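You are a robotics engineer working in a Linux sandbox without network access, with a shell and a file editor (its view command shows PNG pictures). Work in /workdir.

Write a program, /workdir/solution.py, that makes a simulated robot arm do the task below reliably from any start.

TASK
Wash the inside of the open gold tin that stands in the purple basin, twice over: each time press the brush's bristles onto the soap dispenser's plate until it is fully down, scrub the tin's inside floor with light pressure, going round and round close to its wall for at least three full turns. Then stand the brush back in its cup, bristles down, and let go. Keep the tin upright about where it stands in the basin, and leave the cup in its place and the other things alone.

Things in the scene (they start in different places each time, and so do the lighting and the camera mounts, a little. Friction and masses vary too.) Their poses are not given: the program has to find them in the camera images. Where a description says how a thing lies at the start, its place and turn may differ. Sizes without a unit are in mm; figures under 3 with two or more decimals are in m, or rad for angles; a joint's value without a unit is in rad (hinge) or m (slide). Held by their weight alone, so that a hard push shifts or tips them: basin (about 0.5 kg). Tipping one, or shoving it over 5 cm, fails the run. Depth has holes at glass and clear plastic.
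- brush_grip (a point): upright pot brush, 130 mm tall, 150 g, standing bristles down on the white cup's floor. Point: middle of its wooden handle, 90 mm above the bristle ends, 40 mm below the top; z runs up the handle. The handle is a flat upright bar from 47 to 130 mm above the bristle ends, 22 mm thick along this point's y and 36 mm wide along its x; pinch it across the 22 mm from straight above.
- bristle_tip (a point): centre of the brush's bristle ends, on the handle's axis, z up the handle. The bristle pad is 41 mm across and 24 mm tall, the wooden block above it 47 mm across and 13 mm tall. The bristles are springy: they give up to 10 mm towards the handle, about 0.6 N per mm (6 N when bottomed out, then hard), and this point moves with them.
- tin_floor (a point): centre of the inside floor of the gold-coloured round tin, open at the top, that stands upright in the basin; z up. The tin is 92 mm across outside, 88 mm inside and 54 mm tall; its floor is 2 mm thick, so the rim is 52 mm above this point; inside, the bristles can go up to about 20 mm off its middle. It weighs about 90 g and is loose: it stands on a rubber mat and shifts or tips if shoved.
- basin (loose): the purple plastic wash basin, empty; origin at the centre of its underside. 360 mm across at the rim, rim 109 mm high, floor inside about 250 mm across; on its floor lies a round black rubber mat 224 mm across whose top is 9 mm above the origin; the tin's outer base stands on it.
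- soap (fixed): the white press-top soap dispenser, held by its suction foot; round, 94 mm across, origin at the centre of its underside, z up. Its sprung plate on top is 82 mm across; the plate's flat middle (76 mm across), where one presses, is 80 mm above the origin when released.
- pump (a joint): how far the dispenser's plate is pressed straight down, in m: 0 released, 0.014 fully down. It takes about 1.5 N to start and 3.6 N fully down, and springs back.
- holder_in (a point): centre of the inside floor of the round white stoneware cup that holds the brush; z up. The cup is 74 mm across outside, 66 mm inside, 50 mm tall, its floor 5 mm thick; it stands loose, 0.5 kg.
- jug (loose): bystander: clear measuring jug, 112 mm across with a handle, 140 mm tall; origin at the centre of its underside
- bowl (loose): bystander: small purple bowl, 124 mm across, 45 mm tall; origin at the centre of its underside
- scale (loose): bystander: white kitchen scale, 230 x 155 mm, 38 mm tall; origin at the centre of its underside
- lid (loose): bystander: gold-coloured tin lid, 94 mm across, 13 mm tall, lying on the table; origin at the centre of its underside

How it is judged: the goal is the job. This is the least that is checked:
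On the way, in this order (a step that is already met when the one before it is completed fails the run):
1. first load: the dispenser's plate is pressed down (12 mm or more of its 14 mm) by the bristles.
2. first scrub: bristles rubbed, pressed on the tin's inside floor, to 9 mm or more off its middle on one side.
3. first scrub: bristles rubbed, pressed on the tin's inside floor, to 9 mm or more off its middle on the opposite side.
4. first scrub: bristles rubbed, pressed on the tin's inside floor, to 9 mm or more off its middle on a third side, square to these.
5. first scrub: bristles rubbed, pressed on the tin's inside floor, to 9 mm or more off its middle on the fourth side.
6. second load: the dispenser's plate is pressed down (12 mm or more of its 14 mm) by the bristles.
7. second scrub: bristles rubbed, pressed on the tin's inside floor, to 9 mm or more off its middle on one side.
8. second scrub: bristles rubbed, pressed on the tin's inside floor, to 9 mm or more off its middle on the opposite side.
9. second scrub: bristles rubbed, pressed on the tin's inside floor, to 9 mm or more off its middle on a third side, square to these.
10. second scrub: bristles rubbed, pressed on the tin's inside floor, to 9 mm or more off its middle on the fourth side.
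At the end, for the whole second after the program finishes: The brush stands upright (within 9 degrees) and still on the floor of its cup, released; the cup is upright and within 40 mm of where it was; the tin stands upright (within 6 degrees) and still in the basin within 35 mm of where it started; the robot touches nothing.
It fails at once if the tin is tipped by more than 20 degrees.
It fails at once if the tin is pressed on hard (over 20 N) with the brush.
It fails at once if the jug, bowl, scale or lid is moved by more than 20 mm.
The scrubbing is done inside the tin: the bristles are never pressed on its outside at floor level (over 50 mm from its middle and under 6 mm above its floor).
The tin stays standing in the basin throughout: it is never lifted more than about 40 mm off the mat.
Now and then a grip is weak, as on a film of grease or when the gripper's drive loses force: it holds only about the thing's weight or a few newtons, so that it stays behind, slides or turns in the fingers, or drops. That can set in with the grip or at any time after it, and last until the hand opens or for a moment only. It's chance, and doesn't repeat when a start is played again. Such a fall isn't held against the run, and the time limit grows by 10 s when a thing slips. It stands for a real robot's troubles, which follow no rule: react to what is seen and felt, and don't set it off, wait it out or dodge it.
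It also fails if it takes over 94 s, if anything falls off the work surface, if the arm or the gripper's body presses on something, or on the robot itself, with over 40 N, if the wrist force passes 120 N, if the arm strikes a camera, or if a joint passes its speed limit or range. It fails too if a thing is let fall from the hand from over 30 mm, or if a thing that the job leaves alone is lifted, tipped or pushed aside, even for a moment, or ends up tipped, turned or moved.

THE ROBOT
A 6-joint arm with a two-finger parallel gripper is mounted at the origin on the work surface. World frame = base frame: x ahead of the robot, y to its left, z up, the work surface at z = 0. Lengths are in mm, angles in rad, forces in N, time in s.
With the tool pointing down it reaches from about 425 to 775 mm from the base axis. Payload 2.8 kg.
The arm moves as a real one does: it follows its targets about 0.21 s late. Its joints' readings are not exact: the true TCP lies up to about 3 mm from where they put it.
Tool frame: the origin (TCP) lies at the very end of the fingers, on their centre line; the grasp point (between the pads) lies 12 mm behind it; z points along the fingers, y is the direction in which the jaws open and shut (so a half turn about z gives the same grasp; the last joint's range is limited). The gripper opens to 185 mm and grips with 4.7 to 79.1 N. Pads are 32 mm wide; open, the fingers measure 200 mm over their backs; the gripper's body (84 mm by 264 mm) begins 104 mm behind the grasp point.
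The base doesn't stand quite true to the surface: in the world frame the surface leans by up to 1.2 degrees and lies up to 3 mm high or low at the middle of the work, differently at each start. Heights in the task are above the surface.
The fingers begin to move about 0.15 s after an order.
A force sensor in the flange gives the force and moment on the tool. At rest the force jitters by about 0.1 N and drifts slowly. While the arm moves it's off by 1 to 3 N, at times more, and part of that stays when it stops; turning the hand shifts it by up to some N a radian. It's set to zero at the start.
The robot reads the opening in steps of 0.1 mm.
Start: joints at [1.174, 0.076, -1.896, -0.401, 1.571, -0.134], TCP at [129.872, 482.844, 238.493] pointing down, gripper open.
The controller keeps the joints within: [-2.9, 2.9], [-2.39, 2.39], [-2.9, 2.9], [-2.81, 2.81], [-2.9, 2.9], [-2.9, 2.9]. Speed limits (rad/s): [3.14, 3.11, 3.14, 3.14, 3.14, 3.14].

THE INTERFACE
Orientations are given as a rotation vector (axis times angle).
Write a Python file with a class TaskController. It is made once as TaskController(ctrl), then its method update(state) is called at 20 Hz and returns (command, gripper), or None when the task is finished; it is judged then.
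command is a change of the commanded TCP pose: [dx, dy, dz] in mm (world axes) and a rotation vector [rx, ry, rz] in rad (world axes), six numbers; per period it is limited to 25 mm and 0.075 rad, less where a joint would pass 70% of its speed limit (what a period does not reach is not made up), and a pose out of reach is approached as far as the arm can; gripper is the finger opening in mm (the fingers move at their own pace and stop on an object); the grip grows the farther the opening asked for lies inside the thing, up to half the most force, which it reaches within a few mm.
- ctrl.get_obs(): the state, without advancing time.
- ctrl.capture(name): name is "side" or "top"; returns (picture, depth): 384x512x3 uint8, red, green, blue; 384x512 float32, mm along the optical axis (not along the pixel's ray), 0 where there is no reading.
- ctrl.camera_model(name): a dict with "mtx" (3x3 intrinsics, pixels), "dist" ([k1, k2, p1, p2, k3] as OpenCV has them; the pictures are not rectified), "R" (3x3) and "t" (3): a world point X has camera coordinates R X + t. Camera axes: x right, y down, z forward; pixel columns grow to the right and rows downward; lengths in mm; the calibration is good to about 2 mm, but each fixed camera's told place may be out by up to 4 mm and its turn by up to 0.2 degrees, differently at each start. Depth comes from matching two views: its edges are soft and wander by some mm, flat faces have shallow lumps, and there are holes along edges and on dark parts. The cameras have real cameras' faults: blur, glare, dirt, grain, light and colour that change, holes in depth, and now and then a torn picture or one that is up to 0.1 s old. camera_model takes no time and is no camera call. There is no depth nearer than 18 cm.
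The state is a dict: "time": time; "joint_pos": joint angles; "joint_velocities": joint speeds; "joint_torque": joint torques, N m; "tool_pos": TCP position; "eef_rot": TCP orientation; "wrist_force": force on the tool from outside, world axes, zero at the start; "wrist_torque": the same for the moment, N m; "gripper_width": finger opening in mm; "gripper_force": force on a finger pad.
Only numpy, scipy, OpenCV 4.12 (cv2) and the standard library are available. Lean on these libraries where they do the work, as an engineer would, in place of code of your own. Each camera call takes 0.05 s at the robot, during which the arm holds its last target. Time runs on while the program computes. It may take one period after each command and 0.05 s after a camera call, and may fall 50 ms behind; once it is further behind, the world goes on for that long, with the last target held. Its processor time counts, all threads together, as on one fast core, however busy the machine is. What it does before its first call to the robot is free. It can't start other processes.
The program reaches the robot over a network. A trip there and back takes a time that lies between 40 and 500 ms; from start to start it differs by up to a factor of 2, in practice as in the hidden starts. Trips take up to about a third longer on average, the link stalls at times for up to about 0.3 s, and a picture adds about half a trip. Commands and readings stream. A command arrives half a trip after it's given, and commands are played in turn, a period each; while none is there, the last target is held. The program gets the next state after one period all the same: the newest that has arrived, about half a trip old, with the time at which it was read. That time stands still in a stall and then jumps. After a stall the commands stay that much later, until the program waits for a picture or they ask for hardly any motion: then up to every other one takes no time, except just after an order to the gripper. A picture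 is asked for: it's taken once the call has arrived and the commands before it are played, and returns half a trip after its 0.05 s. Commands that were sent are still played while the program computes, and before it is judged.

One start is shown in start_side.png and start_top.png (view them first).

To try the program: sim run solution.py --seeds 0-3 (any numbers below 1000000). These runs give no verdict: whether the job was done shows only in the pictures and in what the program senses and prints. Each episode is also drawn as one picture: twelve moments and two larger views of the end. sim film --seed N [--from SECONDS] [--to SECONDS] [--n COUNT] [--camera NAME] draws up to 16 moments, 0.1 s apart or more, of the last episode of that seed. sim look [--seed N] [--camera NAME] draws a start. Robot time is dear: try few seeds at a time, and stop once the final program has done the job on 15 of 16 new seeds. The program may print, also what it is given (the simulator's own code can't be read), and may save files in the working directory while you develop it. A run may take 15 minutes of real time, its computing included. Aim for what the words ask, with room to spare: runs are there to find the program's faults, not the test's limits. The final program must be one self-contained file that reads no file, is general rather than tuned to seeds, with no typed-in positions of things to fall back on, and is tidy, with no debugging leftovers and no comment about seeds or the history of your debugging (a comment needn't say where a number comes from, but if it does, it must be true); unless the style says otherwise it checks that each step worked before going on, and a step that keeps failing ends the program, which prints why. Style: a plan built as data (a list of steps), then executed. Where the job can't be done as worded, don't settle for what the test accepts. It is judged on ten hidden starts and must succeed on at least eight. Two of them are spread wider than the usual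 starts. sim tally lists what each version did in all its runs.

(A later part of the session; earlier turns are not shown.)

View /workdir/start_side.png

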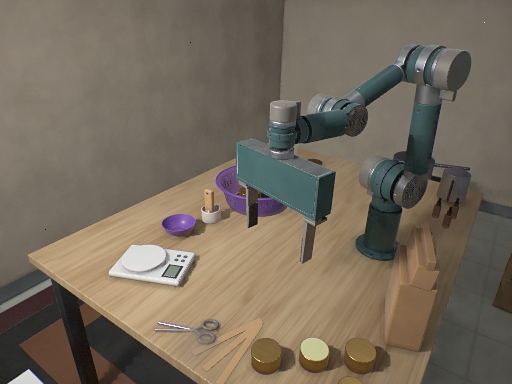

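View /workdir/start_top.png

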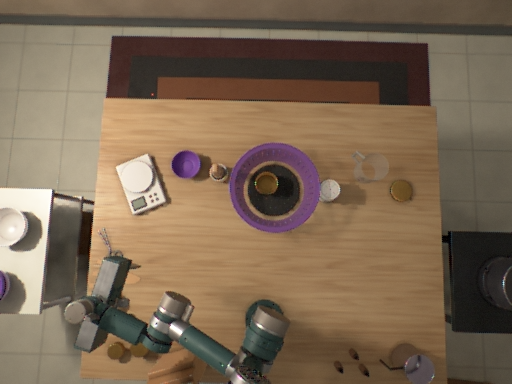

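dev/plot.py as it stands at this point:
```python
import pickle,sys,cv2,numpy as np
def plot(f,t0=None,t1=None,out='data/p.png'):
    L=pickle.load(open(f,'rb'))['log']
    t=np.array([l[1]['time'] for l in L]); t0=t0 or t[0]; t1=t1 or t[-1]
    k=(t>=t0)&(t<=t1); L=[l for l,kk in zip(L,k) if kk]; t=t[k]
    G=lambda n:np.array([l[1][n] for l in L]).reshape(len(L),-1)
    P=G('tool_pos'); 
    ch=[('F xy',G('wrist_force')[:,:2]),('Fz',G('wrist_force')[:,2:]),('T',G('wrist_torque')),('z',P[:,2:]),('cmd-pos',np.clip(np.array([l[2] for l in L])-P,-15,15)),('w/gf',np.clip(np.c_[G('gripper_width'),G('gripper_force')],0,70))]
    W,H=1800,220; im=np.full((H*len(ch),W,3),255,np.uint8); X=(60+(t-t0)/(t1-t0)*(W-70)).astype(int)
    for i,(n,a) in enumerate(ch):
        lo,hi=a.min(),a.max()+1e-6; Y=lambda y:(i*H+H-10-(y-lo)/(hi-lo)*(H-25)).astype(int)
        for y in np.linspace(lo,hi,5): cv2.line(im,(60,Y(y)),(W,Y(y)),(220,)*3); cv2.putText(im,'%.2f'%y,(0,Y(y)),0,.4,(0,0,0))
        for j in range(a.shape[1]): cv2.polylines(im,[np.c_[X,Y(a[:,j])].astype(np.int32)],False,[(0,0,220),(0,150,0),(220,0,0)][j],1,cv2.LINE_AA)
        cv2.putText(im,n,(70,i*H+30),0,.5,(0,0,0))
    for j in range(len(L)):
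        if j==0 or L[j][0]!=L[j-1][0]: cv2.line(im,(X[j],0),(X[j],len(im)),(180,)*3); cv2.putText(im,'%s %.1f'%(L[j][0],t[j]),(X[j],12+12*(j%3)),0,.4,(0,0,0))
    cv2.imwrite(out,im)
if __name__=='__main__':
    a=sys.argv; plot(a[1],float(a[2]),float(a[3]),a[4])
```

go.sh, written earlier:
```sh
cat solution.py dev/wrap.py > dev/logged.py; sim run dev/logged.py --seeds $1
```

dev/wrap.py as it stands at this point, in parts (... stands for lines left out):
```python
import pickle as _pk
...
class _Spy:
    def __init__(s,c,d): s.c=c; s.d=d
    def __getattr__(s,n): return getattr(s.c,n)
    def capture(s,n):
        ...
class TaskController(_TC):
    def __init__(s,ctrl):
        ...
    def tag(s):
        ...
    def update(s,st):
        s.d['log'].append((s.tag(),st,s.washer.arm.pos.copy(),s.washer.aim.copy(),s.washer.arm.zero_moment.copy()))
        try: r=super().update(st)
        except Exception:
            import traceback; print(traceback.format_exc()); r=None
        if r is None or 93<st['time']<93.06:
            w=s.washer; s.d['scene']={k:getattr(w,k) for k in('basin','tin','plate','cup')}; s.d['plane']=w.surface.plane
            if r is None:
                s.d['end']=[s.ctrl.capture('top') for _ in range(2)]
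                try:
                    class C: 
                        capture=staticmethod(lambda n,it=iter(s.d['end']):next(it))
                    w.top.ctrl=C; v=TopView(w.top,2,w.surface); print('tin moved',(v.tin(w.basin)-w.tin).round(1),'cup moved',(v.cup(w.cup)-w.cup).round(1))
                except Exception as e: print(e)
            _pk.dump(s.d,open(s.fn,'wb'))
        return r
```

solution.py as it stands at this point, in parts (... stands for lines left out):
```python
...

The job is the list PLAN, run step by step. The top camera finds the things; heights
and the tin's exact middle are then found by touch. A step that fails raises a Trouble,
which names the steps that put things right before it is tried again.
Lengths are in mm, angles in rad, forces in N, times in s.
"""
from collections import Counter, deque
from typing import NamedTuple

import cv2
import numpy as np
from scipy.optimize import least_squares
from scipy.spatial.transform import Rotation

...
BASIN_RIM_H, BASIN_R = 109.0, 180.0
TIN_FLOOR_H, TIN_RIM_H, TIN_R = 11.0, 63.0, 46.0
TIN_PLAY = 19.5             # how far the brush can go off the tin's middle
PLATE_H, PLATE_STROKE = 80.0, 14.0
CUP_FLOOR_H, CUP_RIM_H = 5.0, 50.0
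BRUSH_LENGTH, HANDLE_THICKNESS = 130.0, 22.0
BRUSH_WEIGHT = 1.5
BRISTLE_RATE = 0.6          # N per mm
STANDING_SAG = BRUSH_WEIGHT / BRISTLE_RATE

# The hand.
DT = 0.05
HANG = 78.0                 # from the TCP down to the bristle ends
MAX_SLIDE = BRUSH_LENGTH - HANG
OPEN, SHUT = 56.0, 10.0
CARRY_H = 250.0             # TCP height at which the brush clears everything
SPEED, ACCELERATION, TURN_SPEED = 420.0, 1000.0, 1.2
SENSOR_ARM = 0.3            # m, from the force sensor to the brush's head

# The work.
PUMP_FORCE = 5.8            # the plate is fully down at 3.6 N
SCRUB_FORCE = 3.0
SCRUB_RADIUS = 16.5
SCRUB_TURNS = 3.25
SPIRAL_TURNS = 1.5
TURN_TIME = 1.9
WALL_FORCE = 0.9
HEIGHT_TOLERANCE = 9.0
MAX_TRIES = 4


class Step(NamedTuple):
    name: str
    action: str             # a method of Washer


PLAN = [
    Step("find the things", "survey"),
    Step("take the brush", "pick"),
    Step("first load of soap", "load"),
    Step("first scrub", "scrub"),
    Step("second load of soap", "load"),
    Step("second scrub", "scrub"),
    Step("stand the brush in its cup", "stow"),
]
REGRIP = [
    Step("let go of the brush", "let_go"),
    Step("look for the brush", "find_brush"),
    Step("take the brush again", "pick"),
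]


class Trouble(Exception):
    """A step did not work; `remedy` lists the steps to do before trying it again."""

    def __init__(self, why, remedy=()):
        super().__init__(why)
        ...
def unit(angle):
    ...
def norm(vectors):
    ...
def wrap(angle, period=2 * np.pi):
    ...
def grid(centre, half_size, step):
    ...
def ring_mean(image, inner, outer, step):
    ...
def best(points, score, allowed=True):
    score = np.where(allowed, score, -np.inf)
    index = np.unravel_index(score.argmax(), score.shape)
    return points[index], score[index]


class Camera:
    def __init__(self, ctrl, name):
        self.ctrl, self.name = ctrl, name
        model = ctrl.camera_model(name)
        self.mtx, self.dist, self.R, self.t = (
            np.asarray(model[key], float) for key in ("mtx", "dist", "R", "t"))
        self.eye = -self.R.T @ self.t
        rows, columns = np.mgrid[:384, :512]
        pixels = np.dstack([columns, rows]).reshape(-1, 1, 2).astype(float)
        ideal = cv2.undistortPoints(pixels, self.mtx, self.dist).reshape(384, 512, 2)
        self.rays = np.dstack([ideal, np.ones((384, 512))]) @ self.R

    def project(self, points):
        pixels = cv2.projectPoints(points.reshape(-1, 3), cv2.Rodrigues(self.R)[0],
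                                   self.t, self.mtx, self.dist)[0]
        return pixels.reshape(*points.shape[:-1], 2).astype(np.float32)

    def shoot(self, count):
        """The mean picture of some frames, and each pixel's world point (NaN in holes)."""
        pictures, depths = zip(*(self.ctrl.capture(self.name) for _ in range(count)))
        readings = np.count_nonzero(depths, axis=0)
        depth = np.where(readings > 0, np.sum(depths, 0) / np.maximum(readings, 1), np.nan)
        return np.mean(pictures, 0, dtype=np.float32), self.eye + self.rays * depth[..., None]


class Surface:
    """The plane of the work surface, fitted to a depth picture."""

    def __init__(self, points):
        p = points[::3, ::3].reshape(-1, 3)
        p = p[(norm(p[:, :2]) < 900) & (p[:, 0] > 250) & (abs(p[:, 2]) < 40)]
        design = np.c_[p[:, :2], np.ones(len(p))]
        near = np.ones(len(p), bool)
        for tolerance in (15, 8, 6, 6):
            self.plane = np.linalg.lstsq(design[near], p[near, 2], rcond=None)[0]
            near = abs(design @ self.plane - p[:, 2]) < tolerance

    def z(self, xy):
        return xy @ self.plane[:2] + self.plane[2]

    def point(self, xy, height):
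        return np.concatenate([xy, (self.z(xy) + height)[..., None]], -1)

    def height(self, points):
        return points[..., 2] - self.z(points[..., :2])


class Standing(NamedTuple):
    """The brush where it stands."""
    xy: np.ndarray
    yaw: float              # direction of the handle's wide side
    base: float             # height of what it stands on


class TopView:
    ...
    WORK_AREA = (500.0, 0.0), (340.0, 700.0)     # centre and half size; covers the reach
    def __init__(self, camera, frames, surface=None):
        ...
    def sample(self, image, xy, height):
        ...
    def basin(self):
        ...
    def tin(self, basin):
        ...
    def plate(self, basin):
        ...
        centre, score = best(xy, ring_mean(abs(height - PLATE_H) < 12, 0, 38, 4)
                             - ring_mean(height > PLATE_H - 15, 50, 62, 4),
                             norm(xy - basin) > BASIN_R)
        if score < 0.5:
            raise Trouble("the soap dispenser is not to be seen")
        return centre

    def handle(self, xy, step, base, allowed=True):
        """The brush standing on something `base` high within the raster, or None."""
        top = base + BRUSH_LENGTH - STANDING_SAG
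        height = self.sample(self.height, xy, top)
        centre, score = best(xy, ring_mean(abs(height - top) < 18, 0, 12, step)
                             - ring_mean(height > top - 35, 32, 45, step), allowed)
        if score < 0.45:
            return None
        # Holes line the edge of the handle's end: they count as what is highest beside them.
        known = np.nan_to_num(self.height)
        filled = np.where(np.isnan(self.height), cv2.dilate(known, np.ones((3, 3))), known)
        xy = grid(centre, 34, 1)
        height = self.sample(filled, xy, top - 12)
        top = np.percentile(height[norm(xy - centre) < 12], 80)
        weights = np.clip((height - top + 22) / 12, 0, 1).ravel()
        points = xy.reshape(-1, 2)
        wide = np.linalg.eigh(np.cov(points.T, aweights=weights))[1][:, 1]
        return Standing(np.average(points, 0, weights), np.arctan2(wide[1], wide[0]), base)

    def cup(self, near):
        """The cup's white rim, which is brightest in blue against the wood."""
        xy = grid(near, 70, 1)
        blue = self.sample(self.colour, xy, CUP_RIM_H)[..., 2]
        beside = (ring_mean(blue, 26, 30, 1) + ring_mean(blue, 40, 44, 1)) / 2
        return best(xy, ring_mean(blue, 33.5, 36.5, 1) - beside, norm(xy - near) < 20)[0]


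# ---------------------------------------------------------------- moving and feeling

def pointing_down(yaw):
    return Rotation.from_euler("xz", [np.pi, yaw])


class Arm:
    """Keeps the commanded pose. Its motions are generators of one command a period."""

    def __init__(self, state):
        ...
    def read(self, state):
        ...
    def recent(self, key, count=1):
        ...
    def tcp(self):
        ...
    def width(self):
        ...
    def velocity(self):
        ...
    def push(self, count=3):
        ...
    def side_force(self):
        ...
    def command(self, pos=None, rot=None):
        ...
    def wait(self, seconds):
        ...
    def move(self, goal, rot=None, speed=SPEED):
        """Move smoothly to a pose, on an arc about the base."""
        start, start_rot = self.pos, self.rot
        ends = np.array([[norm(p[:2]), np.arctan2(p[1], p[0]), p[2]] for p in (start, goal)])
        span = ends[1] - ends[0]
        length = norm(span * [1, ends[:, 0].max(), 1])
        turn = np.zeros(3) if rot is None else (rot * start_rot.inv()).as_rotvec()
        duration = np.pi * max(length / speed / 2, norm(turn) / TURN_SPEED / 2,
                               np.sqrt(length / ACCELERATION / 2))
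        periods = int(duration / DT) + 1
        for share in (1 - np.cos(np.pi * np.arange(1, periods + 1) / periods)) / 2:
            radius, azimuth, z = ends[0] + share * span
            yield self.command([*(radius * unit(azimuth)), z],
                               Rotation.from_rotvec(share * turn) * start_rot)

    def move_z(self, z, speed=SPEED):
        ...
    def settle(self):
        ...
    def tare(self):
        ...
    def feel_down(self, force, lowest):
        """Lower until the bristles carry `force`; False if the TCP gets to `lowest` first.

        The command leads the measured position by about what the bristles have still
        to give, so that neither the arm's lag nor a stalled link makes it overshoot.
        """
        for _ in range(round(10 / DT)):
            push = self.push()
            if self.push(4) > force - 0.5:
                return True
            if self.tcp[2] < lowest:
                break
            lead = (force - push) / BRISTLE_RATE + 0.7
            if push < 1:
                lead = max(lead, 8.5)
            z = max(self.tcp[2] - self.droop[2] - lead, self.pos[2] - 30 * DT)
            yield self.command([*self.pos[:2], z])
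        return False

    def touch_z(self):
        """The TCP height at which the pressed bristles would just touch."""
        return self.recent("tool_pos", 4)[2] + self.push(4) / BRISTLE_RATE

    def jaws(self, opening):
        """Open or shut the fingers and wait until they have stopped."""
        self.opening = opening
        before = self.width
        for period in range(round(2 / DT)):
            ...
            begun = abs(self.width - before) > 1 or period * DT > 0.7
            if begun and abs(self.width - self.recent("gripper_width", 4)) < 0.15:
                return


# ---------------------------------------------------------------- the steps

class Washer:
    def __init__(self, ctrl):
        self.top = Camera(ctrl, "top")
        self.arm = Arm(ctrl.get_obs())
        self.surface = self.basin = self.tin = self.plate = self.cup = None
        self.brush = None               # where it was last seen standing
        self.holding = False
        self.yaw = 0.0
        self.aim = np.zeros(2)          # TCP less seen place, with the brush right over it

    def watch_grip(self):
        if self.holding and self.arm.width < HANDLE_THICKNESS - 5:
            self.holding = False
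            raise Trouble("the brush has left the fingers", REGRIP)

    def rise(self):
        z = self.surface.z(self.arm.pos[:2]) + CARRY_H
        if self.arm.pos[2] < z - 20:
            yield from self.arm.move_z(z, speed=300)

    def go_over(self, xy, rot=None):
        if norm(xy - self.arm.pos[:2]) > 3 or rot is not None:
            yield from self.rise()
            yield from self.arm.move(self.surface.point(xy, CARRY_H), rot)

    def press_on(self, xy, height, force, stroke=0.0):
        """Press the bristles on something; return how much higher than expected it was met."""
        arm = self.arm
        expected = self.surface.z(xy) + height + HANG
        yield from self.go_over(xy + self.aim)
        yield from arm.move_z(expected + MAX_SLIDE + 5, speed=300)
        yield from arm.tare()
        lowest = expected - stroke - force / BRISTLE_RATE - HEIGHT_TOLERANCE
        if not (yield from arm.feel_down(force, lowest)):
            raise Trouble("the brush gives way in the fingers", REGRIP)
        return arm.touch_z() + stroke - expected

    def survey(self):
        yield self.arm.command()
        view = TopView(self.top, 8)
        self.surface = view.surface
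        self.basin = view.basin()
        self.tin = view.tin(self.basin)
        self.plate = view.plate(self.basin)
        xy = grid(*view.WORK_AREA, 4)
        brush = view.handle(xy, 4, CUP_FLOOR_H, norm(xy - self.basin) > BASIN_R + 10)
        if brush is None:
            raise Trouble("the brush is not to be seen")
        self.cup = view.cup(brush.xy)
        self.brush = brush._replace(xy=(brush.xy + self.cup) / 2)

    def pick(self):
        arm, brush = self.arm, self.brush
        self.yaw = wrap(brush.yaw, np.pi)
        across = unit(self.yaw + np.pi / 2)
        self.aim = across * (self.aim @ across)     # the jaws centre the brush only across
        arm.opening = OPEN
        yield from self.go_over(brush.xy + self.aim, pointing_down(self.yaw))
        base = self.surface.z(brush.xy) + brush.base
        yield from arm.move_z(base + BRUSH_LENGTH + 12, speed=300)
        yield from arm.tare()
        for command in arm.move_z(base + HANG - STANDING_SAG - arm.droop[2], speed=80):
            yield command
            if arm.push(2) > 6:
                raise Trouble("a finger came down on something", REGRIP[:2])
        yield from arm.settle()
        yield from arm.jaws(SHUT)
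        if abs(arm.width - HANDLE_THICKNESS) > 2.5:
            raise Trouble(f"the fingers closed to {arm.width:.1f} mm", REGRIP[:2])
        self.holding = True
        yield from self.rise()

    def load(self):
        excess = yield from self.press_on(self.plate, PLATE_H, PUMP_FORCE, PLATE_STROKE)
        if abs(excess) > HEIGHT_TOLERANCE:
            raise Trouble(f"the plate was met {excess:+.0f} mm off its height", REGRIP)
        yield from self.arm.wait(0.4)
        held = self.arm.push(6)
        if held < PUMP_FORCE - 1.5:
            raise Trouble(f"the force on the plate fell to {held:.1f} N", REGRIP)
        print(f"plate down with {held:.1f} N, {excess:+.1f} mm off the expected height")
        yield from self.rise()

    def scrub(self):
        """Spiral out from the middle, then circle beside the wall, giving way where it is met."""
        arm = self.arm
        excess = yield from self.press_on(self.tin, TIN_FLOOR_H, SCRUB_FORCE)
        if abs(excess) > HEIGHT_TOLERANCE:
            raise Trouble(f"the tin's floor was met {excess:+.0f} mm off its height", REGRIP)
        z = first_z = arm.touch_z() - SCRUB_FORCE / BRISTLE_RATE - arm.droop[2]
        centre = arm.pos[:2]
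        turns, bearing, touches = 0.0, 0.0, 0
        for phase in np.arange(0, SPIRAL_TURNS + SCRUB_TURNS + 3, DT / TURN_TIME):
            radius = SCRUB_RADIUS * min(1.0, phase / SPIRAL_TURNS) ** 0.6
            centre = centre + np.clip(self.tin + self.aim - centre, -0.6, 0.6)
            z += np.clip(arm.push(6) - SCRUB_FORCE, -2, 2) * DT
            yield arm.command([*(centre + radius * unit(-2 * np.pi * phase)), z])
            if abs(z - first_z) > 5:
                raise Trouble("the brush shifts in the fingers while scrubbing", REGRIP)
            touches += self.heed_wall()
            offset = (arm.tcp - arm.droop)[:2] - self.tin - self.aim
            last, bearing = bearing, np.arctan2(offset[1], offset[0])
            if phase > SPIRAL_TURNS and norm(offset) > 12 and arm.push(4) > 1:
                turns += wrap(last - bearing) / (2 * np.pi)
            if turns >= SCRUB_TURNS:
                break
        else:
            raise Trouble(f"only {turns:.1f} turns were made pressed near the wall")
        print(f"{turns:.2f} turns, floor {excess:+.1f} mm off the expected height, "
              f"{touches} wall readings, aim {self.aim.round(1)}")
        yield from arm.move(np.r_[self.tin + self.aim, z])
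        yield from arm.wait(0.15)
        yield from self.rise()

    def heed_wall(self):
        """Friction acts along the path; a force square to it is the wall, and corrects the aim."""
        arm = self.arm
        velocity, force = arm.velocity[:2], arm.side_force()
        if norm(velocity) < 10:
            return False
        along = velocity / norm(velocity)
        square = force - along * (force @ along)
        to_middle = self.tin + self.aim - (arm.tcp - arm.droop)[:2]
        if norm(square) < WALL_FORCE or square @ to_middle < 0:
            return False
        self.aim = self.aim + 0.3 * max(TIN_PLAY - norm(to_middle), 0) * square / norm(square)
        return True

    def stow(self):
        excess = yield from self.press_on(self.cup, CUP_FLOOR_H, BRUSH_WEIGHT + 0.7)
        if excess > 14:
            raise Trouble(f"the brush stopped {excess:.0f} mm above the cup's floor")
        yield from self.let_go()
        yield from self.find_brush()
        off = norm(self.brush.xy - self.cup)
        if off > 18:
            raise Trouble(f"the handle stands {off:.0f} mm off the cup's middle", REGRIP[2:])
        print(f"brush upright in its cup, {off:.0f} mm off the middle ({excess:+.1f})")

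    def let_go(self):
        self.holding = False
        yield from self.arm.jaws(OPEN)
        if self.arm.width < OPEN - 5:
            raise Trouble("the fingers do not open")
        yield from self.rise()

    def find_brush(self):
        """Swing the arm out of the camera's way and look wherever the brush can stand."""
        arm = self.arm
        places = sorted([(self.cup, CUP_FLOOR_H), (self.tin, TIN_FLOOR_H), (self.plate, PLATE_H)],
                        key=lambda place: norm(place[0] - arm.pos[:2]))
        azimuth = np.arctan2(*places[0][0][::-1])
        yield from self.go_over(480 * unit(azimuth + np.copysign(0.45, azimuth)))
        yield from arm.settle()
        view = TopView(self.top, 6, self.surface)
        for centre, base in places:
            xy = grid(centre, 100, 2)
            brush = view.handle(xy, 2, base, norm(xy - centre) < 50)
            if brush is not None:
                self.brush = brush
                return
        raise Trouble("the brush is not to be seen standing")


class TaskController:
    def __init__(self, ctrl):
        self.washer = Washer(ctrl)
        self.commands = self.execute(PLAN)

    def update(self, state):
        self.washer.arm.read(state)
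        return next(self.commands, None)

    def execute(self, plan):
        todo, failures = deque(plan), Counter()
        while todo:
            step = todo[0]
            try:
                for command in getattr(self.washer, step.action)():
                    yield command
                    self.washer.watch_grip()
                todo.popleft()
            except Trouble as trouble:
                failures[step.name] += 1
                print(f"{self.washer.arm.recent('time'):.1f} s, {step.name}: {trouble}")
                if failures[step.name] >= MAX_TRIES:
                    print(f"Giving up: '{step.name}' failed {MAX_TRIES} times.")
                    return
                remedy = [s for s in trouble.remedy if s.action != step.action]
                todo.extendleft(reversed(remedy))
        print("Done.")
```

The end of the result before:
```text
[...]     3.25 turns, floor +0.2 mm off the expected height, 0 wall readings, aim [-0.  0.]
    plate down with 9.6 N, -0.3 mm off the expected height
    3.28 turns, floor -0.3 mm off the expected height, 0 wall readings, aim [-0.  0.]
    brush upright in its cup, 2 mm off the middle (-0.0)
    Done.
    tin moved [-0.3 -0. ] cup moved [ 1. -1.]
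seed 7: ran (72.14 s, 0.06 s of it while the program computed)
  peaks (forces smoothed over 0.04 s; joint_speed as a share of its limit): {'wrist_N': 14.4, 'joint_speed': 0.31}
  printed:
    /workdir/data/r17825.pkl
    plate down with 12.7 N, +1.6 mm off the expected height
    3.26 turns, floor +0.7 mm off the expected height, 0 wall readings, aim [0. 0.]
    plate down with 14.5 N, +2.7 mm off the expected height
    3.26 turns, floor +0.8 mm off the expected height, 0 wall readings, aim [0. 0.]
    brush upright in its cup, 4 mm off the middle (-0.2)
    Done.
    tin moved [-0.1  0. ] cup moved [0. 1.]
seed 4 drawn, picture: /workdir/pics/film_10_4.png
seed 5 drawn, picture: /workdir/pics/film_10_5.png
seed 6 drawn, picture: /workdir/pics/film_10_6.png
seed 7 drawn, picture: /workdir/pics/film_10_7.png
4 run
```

```bash
cd /workdir; python3 dev/plot.py data/r17825.pkl 0 0 data/p1.png
```

View /workdir/data/p1.png

View /workdir/pics/film_10_7.png

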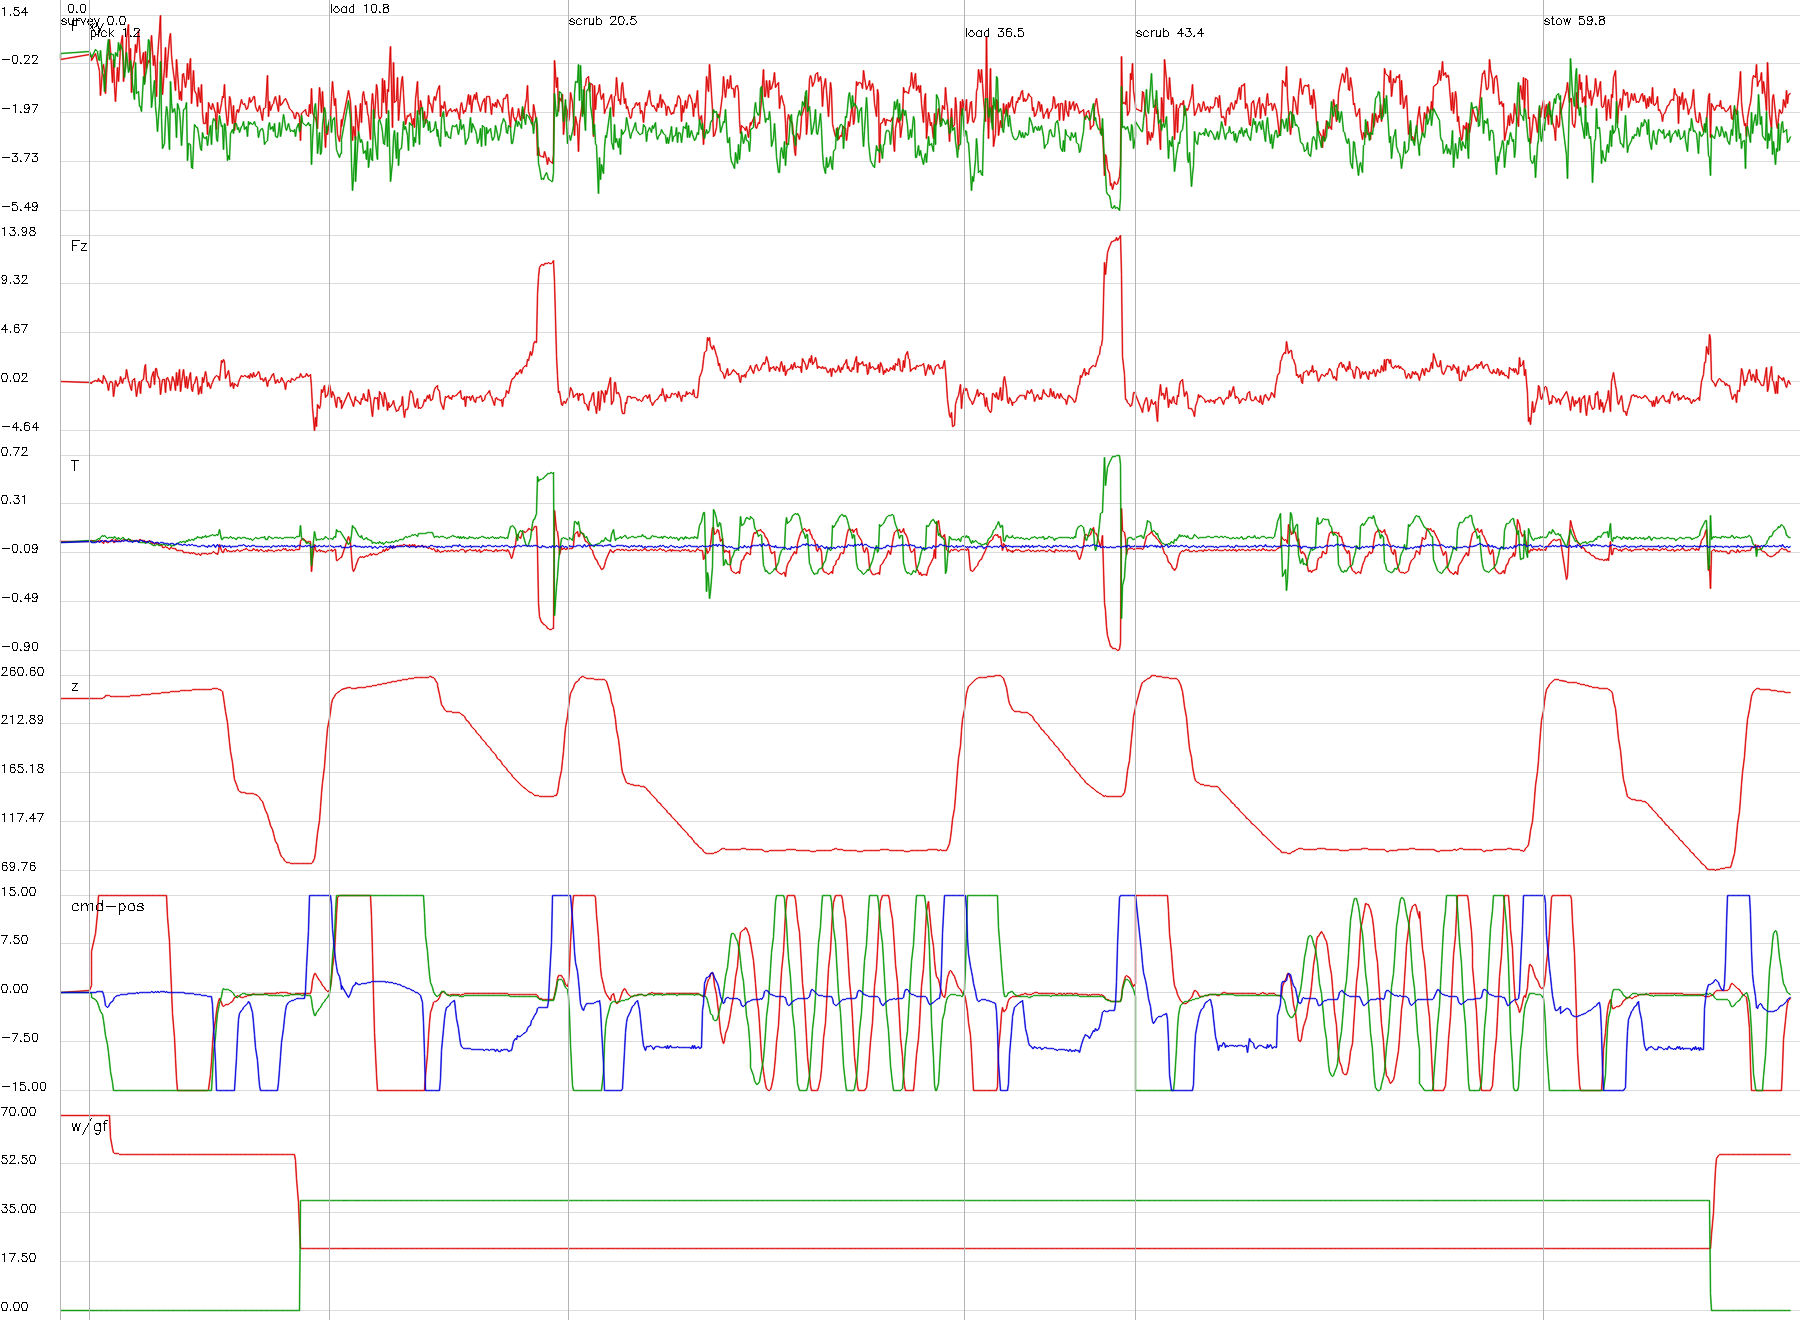

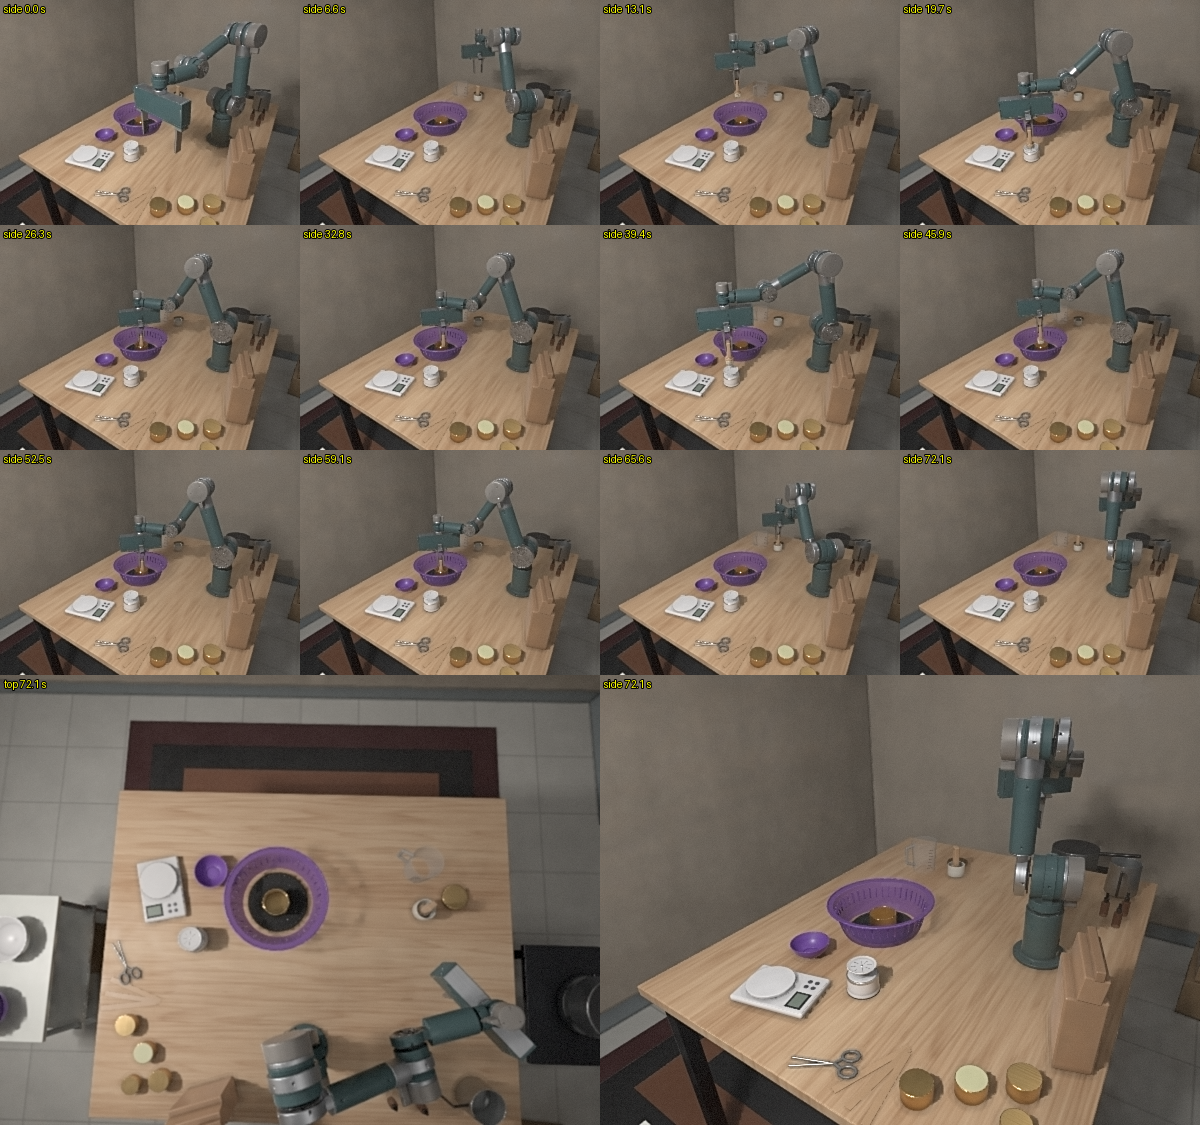

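```bash
cd /workdir; cat > dev/t3.py <<'E'
import sys,pickle,glob,time; sys.path.insert(0,'.')
from solution import *
class C:
    def __init__(s,d,f): s.d=d; s.f=f; s.i=0
    def camera_model(s,n): return s.d[n+'_m']
    def capture(s,n): s.i+=1; return s.f[(s.i-1)%len(s.f)]
rows=[]
for f in sorted(glob.glob('data/e*.pkl')):
    d=pickle.load(open(f,'rb')); n,st,top,side=d['shots'][3]
    cam=Camera(C(d,side),'side'); col,P=cam.shoot(3); tcp=st['tool_pos']
    u,v=cam.project(tcp[None])[0].astype(int)
    q=P-tcp; ray=(tcp-cam.eye)[:2]; ray/=norm(ray); lat=np.array([ray[1],-ray[0]])
    a=q[...,:2]@ray; b=q[...,:2]@lat
    c=lambda im:cv2.resize(im[v-35:v+35,u-22:u+22],None,fx=8,fy=8,interpolation=0)
    z=cv2.applyColorMap(np.clip(np.nan_to_num(a,nan=99)*2+128,0,255).astype(np.uint8),cv2.COLORMAP_TURBO); z[np.isnan(a)]=0
    row=[c(col.astype(np.uint8)[...,::-1]),c(z)]
    k=(norm(q[...,:2])<90)&(q[...,2]>-130)&(q[...,2]<110)
    for w in (a,b):
        im=np.full((560,352,3),255,np.uint8)
        for x,y in zip(w[k],q[...,2][k]): cv2.circle(im,(int(176+2*x),int(250-2*y)),1,(0,0,0),-1)
        cv2.line(im,(176,0),(176,560),(0,0,255)); 
        for y in (0,-78): cv2.line(im,(0,250-2*y),(352,250-2*y),(0,0,255))
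        row.append(im)
    rows.append(np.hstack(row))
cv2.imwrite('data/h.png',np.vstack(rows))
E
python3 dev/t3.py
```

View /workdir/data/h.png

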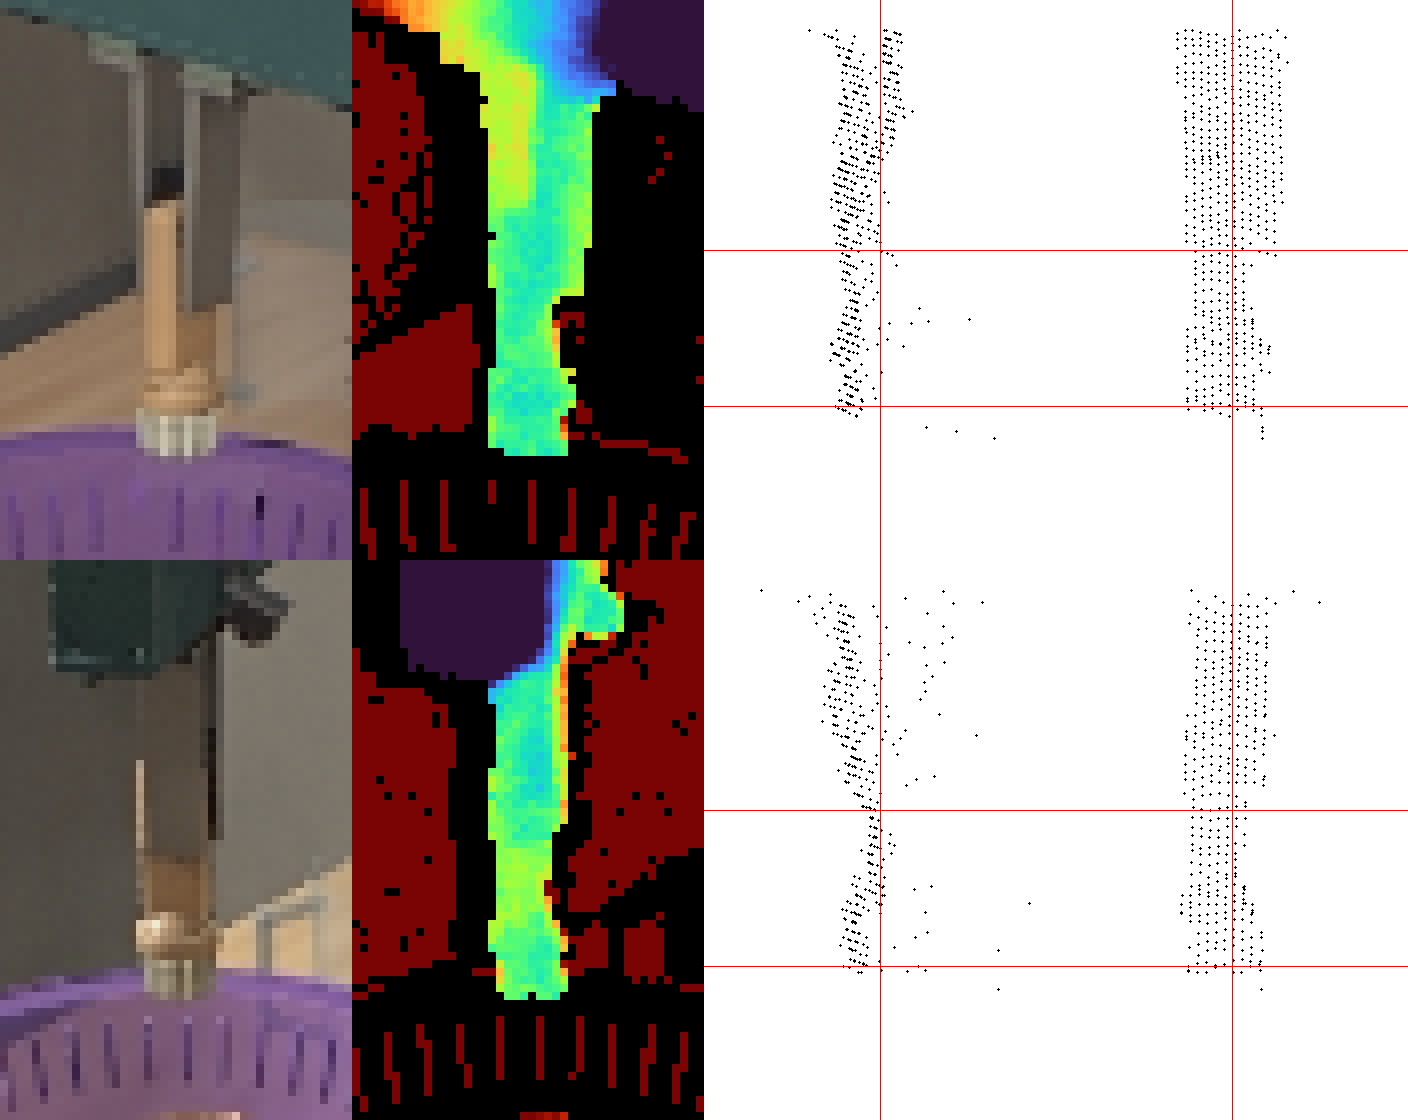

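```bash
cd /workdir; python3 - <<'E'
s=open('solution.py').read()
def rep(a,b):
    global s
    assert s.count(a)==1,a
    s=s.replace(a,b)
rep("MAX_SLIDE = BRUSH_LENGTH - HANG\n","FEEL_FROM = 48.0            # above an expected touch: about as far as the handle can slide out\n")
rep("SPEED, ACCELERATION, TURN_SPEED = 420.0, 1000.0, 1.2","SPEED, ACCELERATION, TURN_SPEED = 420.0, 900.0, 1.2")
rep("PUMP_FORCE = 5.8 ","PUMP_FORCE = 5.5 ")
rep("SPIRAL_TURNS = 1.5\nTURN_TIME = 1.9","SPIRAL_TURNS = 1.25\nTURN_TIME = 1.7")
rep("HEIGHT_TOLERANCE = 9.0\n","HEIGHT_TOLERANCE = 9.0\nSHIFT_TOLERANCE = 7.0       # of the brush's head in the hand\n")
rep('''REGRIP = [
    Step("let go of the brush", "let_go"),
    Step("look for the brush", "find_brush"),
    Step("take the brush again", "pick"),
]
''','''SET_DOWN = Step("set the brush down", "set_down")
LET_GO = Step("let go of the brush", "let_go")
FIND = Step("look for the brush", "find_brush")
RETAKE = Step("take the brush again", "pick")
REAIM = Step("aim anew at the cup", "reaim")
REGRIP = (LET_GO, FIND, RETAKE)
''')
rep('''class Standing(NamedTuple):''','''class Place(NamedTuple):
    """A level spot on which the brush is pressed, and on which it can stand."""
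    xy: np.ndarray
    height: float


class Standing(NamedTuple):''')
rep("    base: float             # height of what it stands on\n","    place: Place\n")
rep('''    def handle(self, xy, step, base, allowed=True):
        """The brush standing on something `base` high within the raster, or None."""''','''    def handle(self, xy, step, base, allowed):
        """Middle and yaw of the brush standing `base` high within the raster, or None."""''')
rep("return Standing(np.average(points, 0, weights), np.arctan2(wide[1], wide[0]), base)","return np.average(points, 0, weights), np.arctan2(wide[1], wide[0])")
rep('''

# ---------------------------------------------------------------- moving''','''

def head_in_hand(camera, tcp):
    """Where the hanging brush's head is seen from the side, relative to the TCP, or None."""
    points = camera.shoot(2)[1] - tcp
    z = points[..., 2]
    points = points[(norm(points[..., :2]) < 55) & (z < -15) & (z > -BRUSH_LENGTH - 5)]
    if len(points) < 40:
        return None
    for _ in range(2):
        end = np.percentile(points[:, 2], 4)
        middle = np.median(points[points[:, 2] < end + 32, :2], 0)
        points = points[norm(points[:, :2] - middle) < 28]
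        if len(points) < 30:
            return None
    ray = (tcp - camera.eye)[:2]
    return np.r_[middle + 15 * ray / norm(ray), end]    # the axis lies behind the seen face


# ---------------------------------------------------------------- moving''')
rep('''        duration = np.pi * max(length / speed / 2, norm(turn) / TURN_SPEED / 2,
                               np.sqrt(length / ACCELERATION / 2))
        periods = int(duration / DT) + 1
        for share in (1 - np.cos(np.pi * np.arange(1, periods + 1) / periods)) / 2:
''','''        cruise = max(length / speed, norm(turn) / TURN_SPEED, np.sqrt(length / ACCELERATION), DT)
        ramp = max(length / cruise / ACCELERATION, 0.2)
        pace = np.convolve(*(np.ones(int(np.ceil(time / DT))) for time in (cruise, ramp)))
        for share in np.cumsum(pace) / pace.sum():
''')
rep('''        for _ in range(round(10 / DT)):
            push = self.push()
            if self.push(4) > force - 0.5:
                return True
''','''        for _ in range(round(10 / DT)):
            push = self.push(2)
            if self.push(3) > force - 0.5:
                return True
''')
rep('''            lead = (force - push) / BRISTLE_RATE + 0.7
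''','''            lead = (force - push) / BRISTLE_RATE + 0.3
''')
rep('''    def touch_z(self):
        """The TCP height at which the pressed bristles would just touch."""
        return self.recent("tool_pos", 4)[2] + self.push(4) / BRISTLE_RATE
''','''    def ease_off(self, force):
        """Rise until the bristles carry no more than about `force`."""
        for period in range(round(2.5 / DT)):
            surplus = self.push() - force
            if surplus < 0.5 and period * DT > 0.3:
                return
            z = self.tcp[2] - self.droop[2] + np.clip(surplus / BRISTLE_RATE + 1, 0, 5)
            yield self.command([*self.pos[:2], z])

    def touch_z(self):
        """The TCP height at which the pressed bristles would just touch."""
        return self.recent("tool_pos", 3)[2] + min(self.push() / BRISTLE_RATE, BRISTLE_GIVE)
''')
rep("BRISTLE_RATE = 0.6          # N per mm\n","BRISTLE_RATE, BRISTLE_GIVE = 0.6, 10.0      # N per mm; mm\n")
a=s.index("class Washer:"); b=s.index("class TaskController")
s=s[:a]+'''class Washer:
    def __init__(self, ctrl):
        self.top, self.side = Camera(ctrl, "top"), Camera(ctrl, "side")
        self.arm = Arm(ctrl.get_obs())
        self.surface = self.tin = self.plate = self.cup = None
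        self.brush = None               # how it was last seen standing
        self.place = None               # where it is in use
        self.holding = False
        self.yaw = 0.0
        self.aim = np.zeros(2)          # TCP less a seen place, with the brush right over it
        self.hang = HANG
        self.head = None                # as last seen in the hand
        self.nudges = cycle((7, -14, 7))

    def watch_grip(self):
        if self.holding and self.arm.width < HANDLE_THICKNESS - 5:
            self.holding = False
            raise Trouble("the brush has left the fingers", REGRIP)

    def rise(self):
        z = self.surface.z(self.arm.pos[:2]) + CARRY_H
        if self.arm.pos[2] < z - 20:
            yield from self.arm.move_z(z)

    def go_over(self, xy, rot=None):
        yield from self.rise()
        yield from self.arm.move(self.surface.point(xy, CARRY_H), rot)

    def press_on(self, place, force, stroke=0.0):
        """Press the bristles on a place; return how much higher than expected it was met."""
        arm, self.place = self.arm, place
        expected = self.surface.z(place.xy) + place.height + self.hang
        if norm(place.xy + self.aim - arm.pos[:2]) > 1:
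            yield from self.go_over(place.xy + self.aim)
        yield from arm.move_z(expected + FEEL_FROM)
        yield from arm.tare()
        lowest = expected - stroke - force / BRISTLE_RATE - HEIGHT_TOLERANCE
        if not (yield from arm.feel_down(force, lowest)):
            raise Trouble("the brush gives way in the fingers", REGRIP)
        return arm.touch_z() + stroke - expected

    def lift_and_see(self):
        """Lift the brush and look at it; allow for any shift in the hand and return its size."""
        yield from self.rise()
        yield from self.arm.settle()
        head = head_in_hand(self.side, self.arm.tcp)
        if head is None:
            print("the brush's head is hidden from the side; going by touch")
            return 0.0
        before, self.head = self.head, head
        if before is None:      # the first look has only the camera's calibration to go by
            swing, slide = 0.0, -head[2] - HANG
            slide *= abs(slide) > HEIGHT_TOLERANCE + 3
        else:                   # flat pads let the head move only along their width
            swing, slide = (head - before)[:2] @ unit(self.yaw), (before - head)[2]
        print("head", head.round(1), round(swing, 1), round(slide, 1))
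        shift = np.hypot(swing, slide)
        if shift > SHIFT_TOLERANCE:
            self.aim = self.aim - swing * unit(self.yaw)
            self.hang += slide
        return shift

    def lift_checked(self):
        shift = yield from self.lift_and_see()
        if shift > SHIFT_TOLERANCE:
            raise Trouble(f"the brush has shifted {shift:.0f} mm in the fingers",
                          (SET_DOWN, *REGRIP))

    def survey(self):
        yield self.arm.command()
        view = TopView(self.top, 8)
        self.surface = view.surface
        basin = view.basin()
        self.tin = Place(view.tin(basin), TIN_FLOOR_H)
        self.plate = Place(view.plate(basin), PLATE_H)
        xy = grid(*view.WORK_AREA, 4)
        handle = view.handle(xy, 4, CUP_FLOOR_H, norm(xy - basin) > BASIN_R + 10)
        if handle is None:
            raise Trouble("the brush is not to be seen")
        middle, yaw = handle
        self.cup = Place(view.cup(middle), CUP_FLOOR_H)
        self.brush = Standing((middle + self.cup.xy) / 2, yaw, self.cup)

    def pick(self):
        arm, brush = self.arm, self.brush
        self.place, self.yaw = brush.place, wrap(brush.yaw, np.pi)
        self.hang, self.head = HANG, None
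        across = unit(self.yaw + np.pi / 2)
        self.aim = across * (self.aim @ across)     # the jaws centre the brush only across
        arm.opening = OPEN
        yield from self.go_over(brush.xy + self.aim, pointing_down(self.yaw))
        base = self.surface.z(brush.xy) + brush.place.height
        yield from arm.move_z(base + BRUSH_LENGTH + 12)
        yield from arm.tare()
        for command in arm.move_z(base + HANG - STANDING_SAG - arm.droop[2], speed=70):
            yield command
            if arm.push(2) > 5:
                yield arm.command(arm.tcp + [0, 0, 3])
                raise Trouble("a finger came down on something", REGRIP)
        yield from arm.settle()
        yield from arm.jaws(SHUT)
        if abs(arm.width - HANDLE_THICKNESS) > 2.5:
            raise Trouble(f"the fingers closed to {arm.width:.1f} mm", REGRIP)
        self.holding = True
        yield from self.lift_checked()

    def load(self):
        arm = self.arm
        excess = yield from self.press_on(self.plate, PUMP_FORCE, PLATE_STROKE)
        if abs(excess) > HEIGHT_TOLERANCE:
            raise Trouble(f"the plate was met {excess:+.0f} mm off its height", REGRIP)
        yield from arm.wait(0.4)
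        held = arm.push(5)
        if held < PUMP_FORCE - 1:
            raise Trouble(f"the force on the plate fell to {held:.1f} N", REGRIP)
        print(f"plate down with {held:.1f} N, {excess:+.1f} mm off the expected height")
        yield from self.rise()

    def scrub(self):
        """Spiral out from the middle, then circle beside the wall, giving way where it is met."""
        arm = self.arm
        excess = yield from self.press_on(self.tin, SCRUB_FORCE)
        if abs(excess) > HEIGHT_TOLERANCE:
            raise Trouble(f"the tin's floor was met {excess:+.0f} mm off its height", REGRIP)
        z = first_z = arm.touch_z() - SCRUB_FORCE / BRISTLE_RATE - arm.droop[2]
        centre = arm.pos[:2]
        turns, bearing = 0.0, 0.0
        for phase in np.arange(0, SPIRAL_TURNS + SCRUB_TURNS + 3, DT / TURN_TIME):
            radius = SCRUB_RADIUS * min(1.0, phase / SPIRAL_TURNS) ** 0.6
            centre = centre + np.clip(self.tin.xy + self.aim - centre, -0.6, 0.6)
            z += np.clip(arm.push(6) - SCRUB_FORCE, -2, 2) * DT
            yield arm.command([*(centre + radius * unit(-2 * np.pi * phase)), z])
            if abs(z - first_z) > 5:
                break
            offset = (arm.tcp - arm.droop)[:2] - self.tin.xy - self.aim
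            self.heed_wall(offset)
            last, bearing = bearing, np.arctan2(offset[1], offset[0])
            if phase > SPIRAL_TURNS and norm(offset) > 12 and arm.push(4) > 1:
                turns += wrap(last - bearing) / (2 * np.pi)
            if turns >= SCRUB_TURNS:
                break
        yield from arm.move(np.r_[self.tin.xy + self.aim, z])
        yield from arm.wait(0.15)
        if turns < SCRUB_TURNS:
            raise Trouble(f"the pressure did not hold: only {turns:.1f} turns made", REGRIP)
        print(f"scrubbed {turns:.1f} turns, floor {excess:+.1f} mm off the expected height, "
              f"middle {norm(self.aim):.1f} mm off where it was seen")
        yield from self.lift_checked()

    def heed_wall(self, offset):
        """Friction acts along the path; a force square to it is the wall, and corrects the aim."""
        velocity, force = self.arm.velocity[:2], self.arm.side_force()
        if norm(velocity) < 20 or norm(offset) < 5:
            return
        along = velocity / norm(velocity)
        square = force - along * (force @ along)
        if norm(square) > WALL_FORCE and square @ offset < 0:
            self.aim = self.aim + 0.3 * max(TIN_PLAY - norm(offset), 0) * square / norm(square)

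    def stow(self):
        excess = yield from self.press_on(self.cup, BRUSH_WEIGHT + 0.7)
        if excess > 14:
            raise Trouble(f"the brush stopped {excess:.0f} mm above the cup's floor", [REAIM])
        yield from self.let_go()
        yield from self.find_brush()
        off = norm(self.brush.xy - self.cup.xy)
        if off > 18:
            raise Trouble(f"the handle stands {off:.0f} mm off the cup's middle", [RETAKE])
        print(f"brush upright in its cup, {off:.0f} mm off the middle")

    def reaim(self):
        """If the brush has not shifted in the hand, it met the rim: try to either side."""
        if (yield from self.lift_and_see()) <= SHIFT_TOLERANCE:
            self.aim = self.aim + next(self.nudges) * unit(self.yaw + np.pi / 2)

    def set_down(self):
        yield from self.press_on(self.place, BRUSH_WEIGHT + 0.3)

    def let_go(self):
        if self.holding:
            yield from self.arm.ease_off(BRUSH_WEIGHT)
        self.holding = False
        yield from self.arm.jaws(OPEN)
        if self.arm.width < OPEN - 5:
            raise Trouble("the fingers do not open")
        yield from self.rise()

    def find_brush(self):
        """Swing the arm out of the camera's way and look wherever the brush can stand."""
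        azimuth = np.arctan2(self.place.xy[1], self.place.xy[0])
        yield from self.go_over(480 * unit(azimuth + np.copysign(0.45, azimuth)))
        yield from self.arm.wait(0.25)
        view = TopView(self.top, 5, self.surface)
        for place in (self.place, self.cup, self.tin, self.plate):
            xy = grid(place.xy, 100, 2)
            handle = view.handle(xy, 2, place.height, norm(xy - place.xy) < 50)
            if handle is not None:
                self.brush = Standing(*handle, place)
                return
        raise Trouble("the brush is not to be seen standing")


'''+s[b:]
rep("from typing","from itertools import cycle\nfrom typing")
open('solution.py','w').write(s)

w=open('dev/wrap.py').read()
w=w.replace("('basin','tin','plate','cup')}","('tin','plate','cup')}").replace("getattr(w,k) for","getattr(w,k).xy for").replace("v.tin(w.basin)-w.tin","v.tin(v.basin())-w.tin.xy").replace("v.cup(w.cup)-w.cup","v.cup(w.cup.xy)-w.cup.xy")
w=w.replace("        if r is None or 93","        if r is not None: r=inject(s,st,r)\n        if r is None or 93")
w+="\ndef inject(s,st,r): return r\n"
open('dev/wrap.py','w').write(w)
E
sh dev/go.sh 8-11
```

```text
seed 8: ran (67.48 s, 0.2 s of it while the program computed)
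  peaks (forces smoothed over 0.04 s; joint_speed as a share of its limit): {'wrist_N': 7.72, 'joint_speed': 0.33}
  printed:
    /workdir/data/r15261.pkl
    head [ -3.3   2.7 -71.9] 0.0 -0.0
    plate down with 7.3 N, +0.5 mm off the expected height
    scrubbed 3.3 turns, floor +0.9 mm off the expected height, middle 0.0 mm off where it was seen
    head [ -5.6   5.  -72.1] -3.2 0.2
    plate down with 5.9 N, +0.6 mm off the expected height
    scrubbed 3.3 turns, floor +0.3 mm off the expected height, middle 0.0 mm off where it was seen
    head [ -5.1   4.7 -71.1] 0.5 -1.0
    brush upright in its cup, 2 mm off the middle
    Done.
    tin moved [0. 0.] cup moved [0. 0.]
seed 9: ran (98.17 s, 0.06 s of it while the program computed)
  peaks (forces smoothed over 0.04 s; joint_speed as a share of its limit): {'wrist_N': 5.19, 'joint_speed': 0.32}
  printed:
    /workdir/data/r26934.pkl
    head [ -0.9  10.4 -81.5] 0.0 0.0
    plate down with 6.0 N, +3.9 mm off the expected height
    scrubbed 3.3 turns, floor +3.2 mm off the expected height, middle 0.7 mm off where it was seen
    head [  1.2   7.8 -83.7] 2.9 2.2
    plate down with 6.1 N, +4.0 mm off the expected height
    scrubbed 3.3 turns, floor +2.4 mm off the expected height, middle 0.7 mm off where it was seen
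    head [ -4.2  11.3 -87. ] -6.3 3.3
    56.5 s, second scrub: the brush has shifted 7 mm in the fingers
    head [ -7.4  10.  -83.9] 0.0 0.0
    scrubbed 3.3 turns, floor +1.2 mm off the expected height, middle 1.2 mm off where it was seen
    head [ -6.    5.2 -86.4] 2.1 2.5
    brush upright in its cup, 7 mm off the middle
    Done.
    tin moved [-0.   0.2] cup moved [-1.  1.]
seed 10: stopped at 104.01 s: out of time (104.01 s, 0.07 s of it while the program computed)
  peaks (forces smoothed over 0.04 s; joint_speed as a share of its limit): {'wrist_N': 5.6, 'joint_speed': 0.34}
  printed:
    /workdir/data/r7527.pkl
    head [ -2.9   6.  -67.3] 0.0 -0.0
    plate down with 6.1 N, -2.2 mm off the expected height
    scrubbed 3.3 turns, floor -1.2 mm off the expected height, middle 0.0 mm off where it was seen
    head [ -6.6   8.7 -76.8] -2.9 9.5
    34.4 s, first scrub: the brush has shifted 10 mm in the fingers
    39.1 s, set the brush down: the brush gives way in the fingers
    head [ -7.   10.3 -76.9] 0.0 -0.0
    head [ -3.7   9.7 -76.5] 0.0 -0.0
    scrubbed 3.3 turns, floor +0.0 mm off the expected height, middle 0.4 mm off where it was seen
    head [ -4.2  10.1 -75.6] -0.5 -0.9
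    plate down with 5.3 N, -3.2 mm off the expected height
    scrubbed 3.3 turns, floor -5.1 mm off the expected height, middle 0.4 mm off where it was seen
    head [  1.2   8.  -74.5] 5.3 -1.1
seed 11: ran (64.21 s, 0.23 s of it while the program computed)
  peaks (forces smoothed over 0.04 s; joint_speed as a share of its limit): {'wrist_N': 6.95, 'joint_speed': 0.33}
  printed:
    /workdir/data/r32431.pkl
    head [ 10.6   6.7 -77.9] 0.0 -0.0
    plate down with 6.2 N, +2.8 mm off the expected height
    scrubbed 3.3 turns, floor +3.9 mm off the expected height, middle 2.8 mm off where it was seen
    head [ 10.5   6.5 -79.6] -0.2 1.7
    plate down with 6.8 N, +2.1 mm off the expected height
    scrubbed 3.3 turns, floor +3.8 mm off the expected height, middle 2.8 mm off where it was seen
    head [ 12.3   4.  -79.6] 0.2 -0.0
    brush upright in its cup, 1 mm off the middle
    Done.
    tin moved [0.2 3. ] cup moved [0. 1.]
seed 8 drawn, picture: /workdir/pics/film_14_8.png
seed 9 drawn, picture: /workdir/pics/film_14_9.png
seed 10 drawn, picture: /workdir/pics/film_14_10.png
seed 11 drawn, picture: /workdir/pics/film_14_11.png
4 run
```

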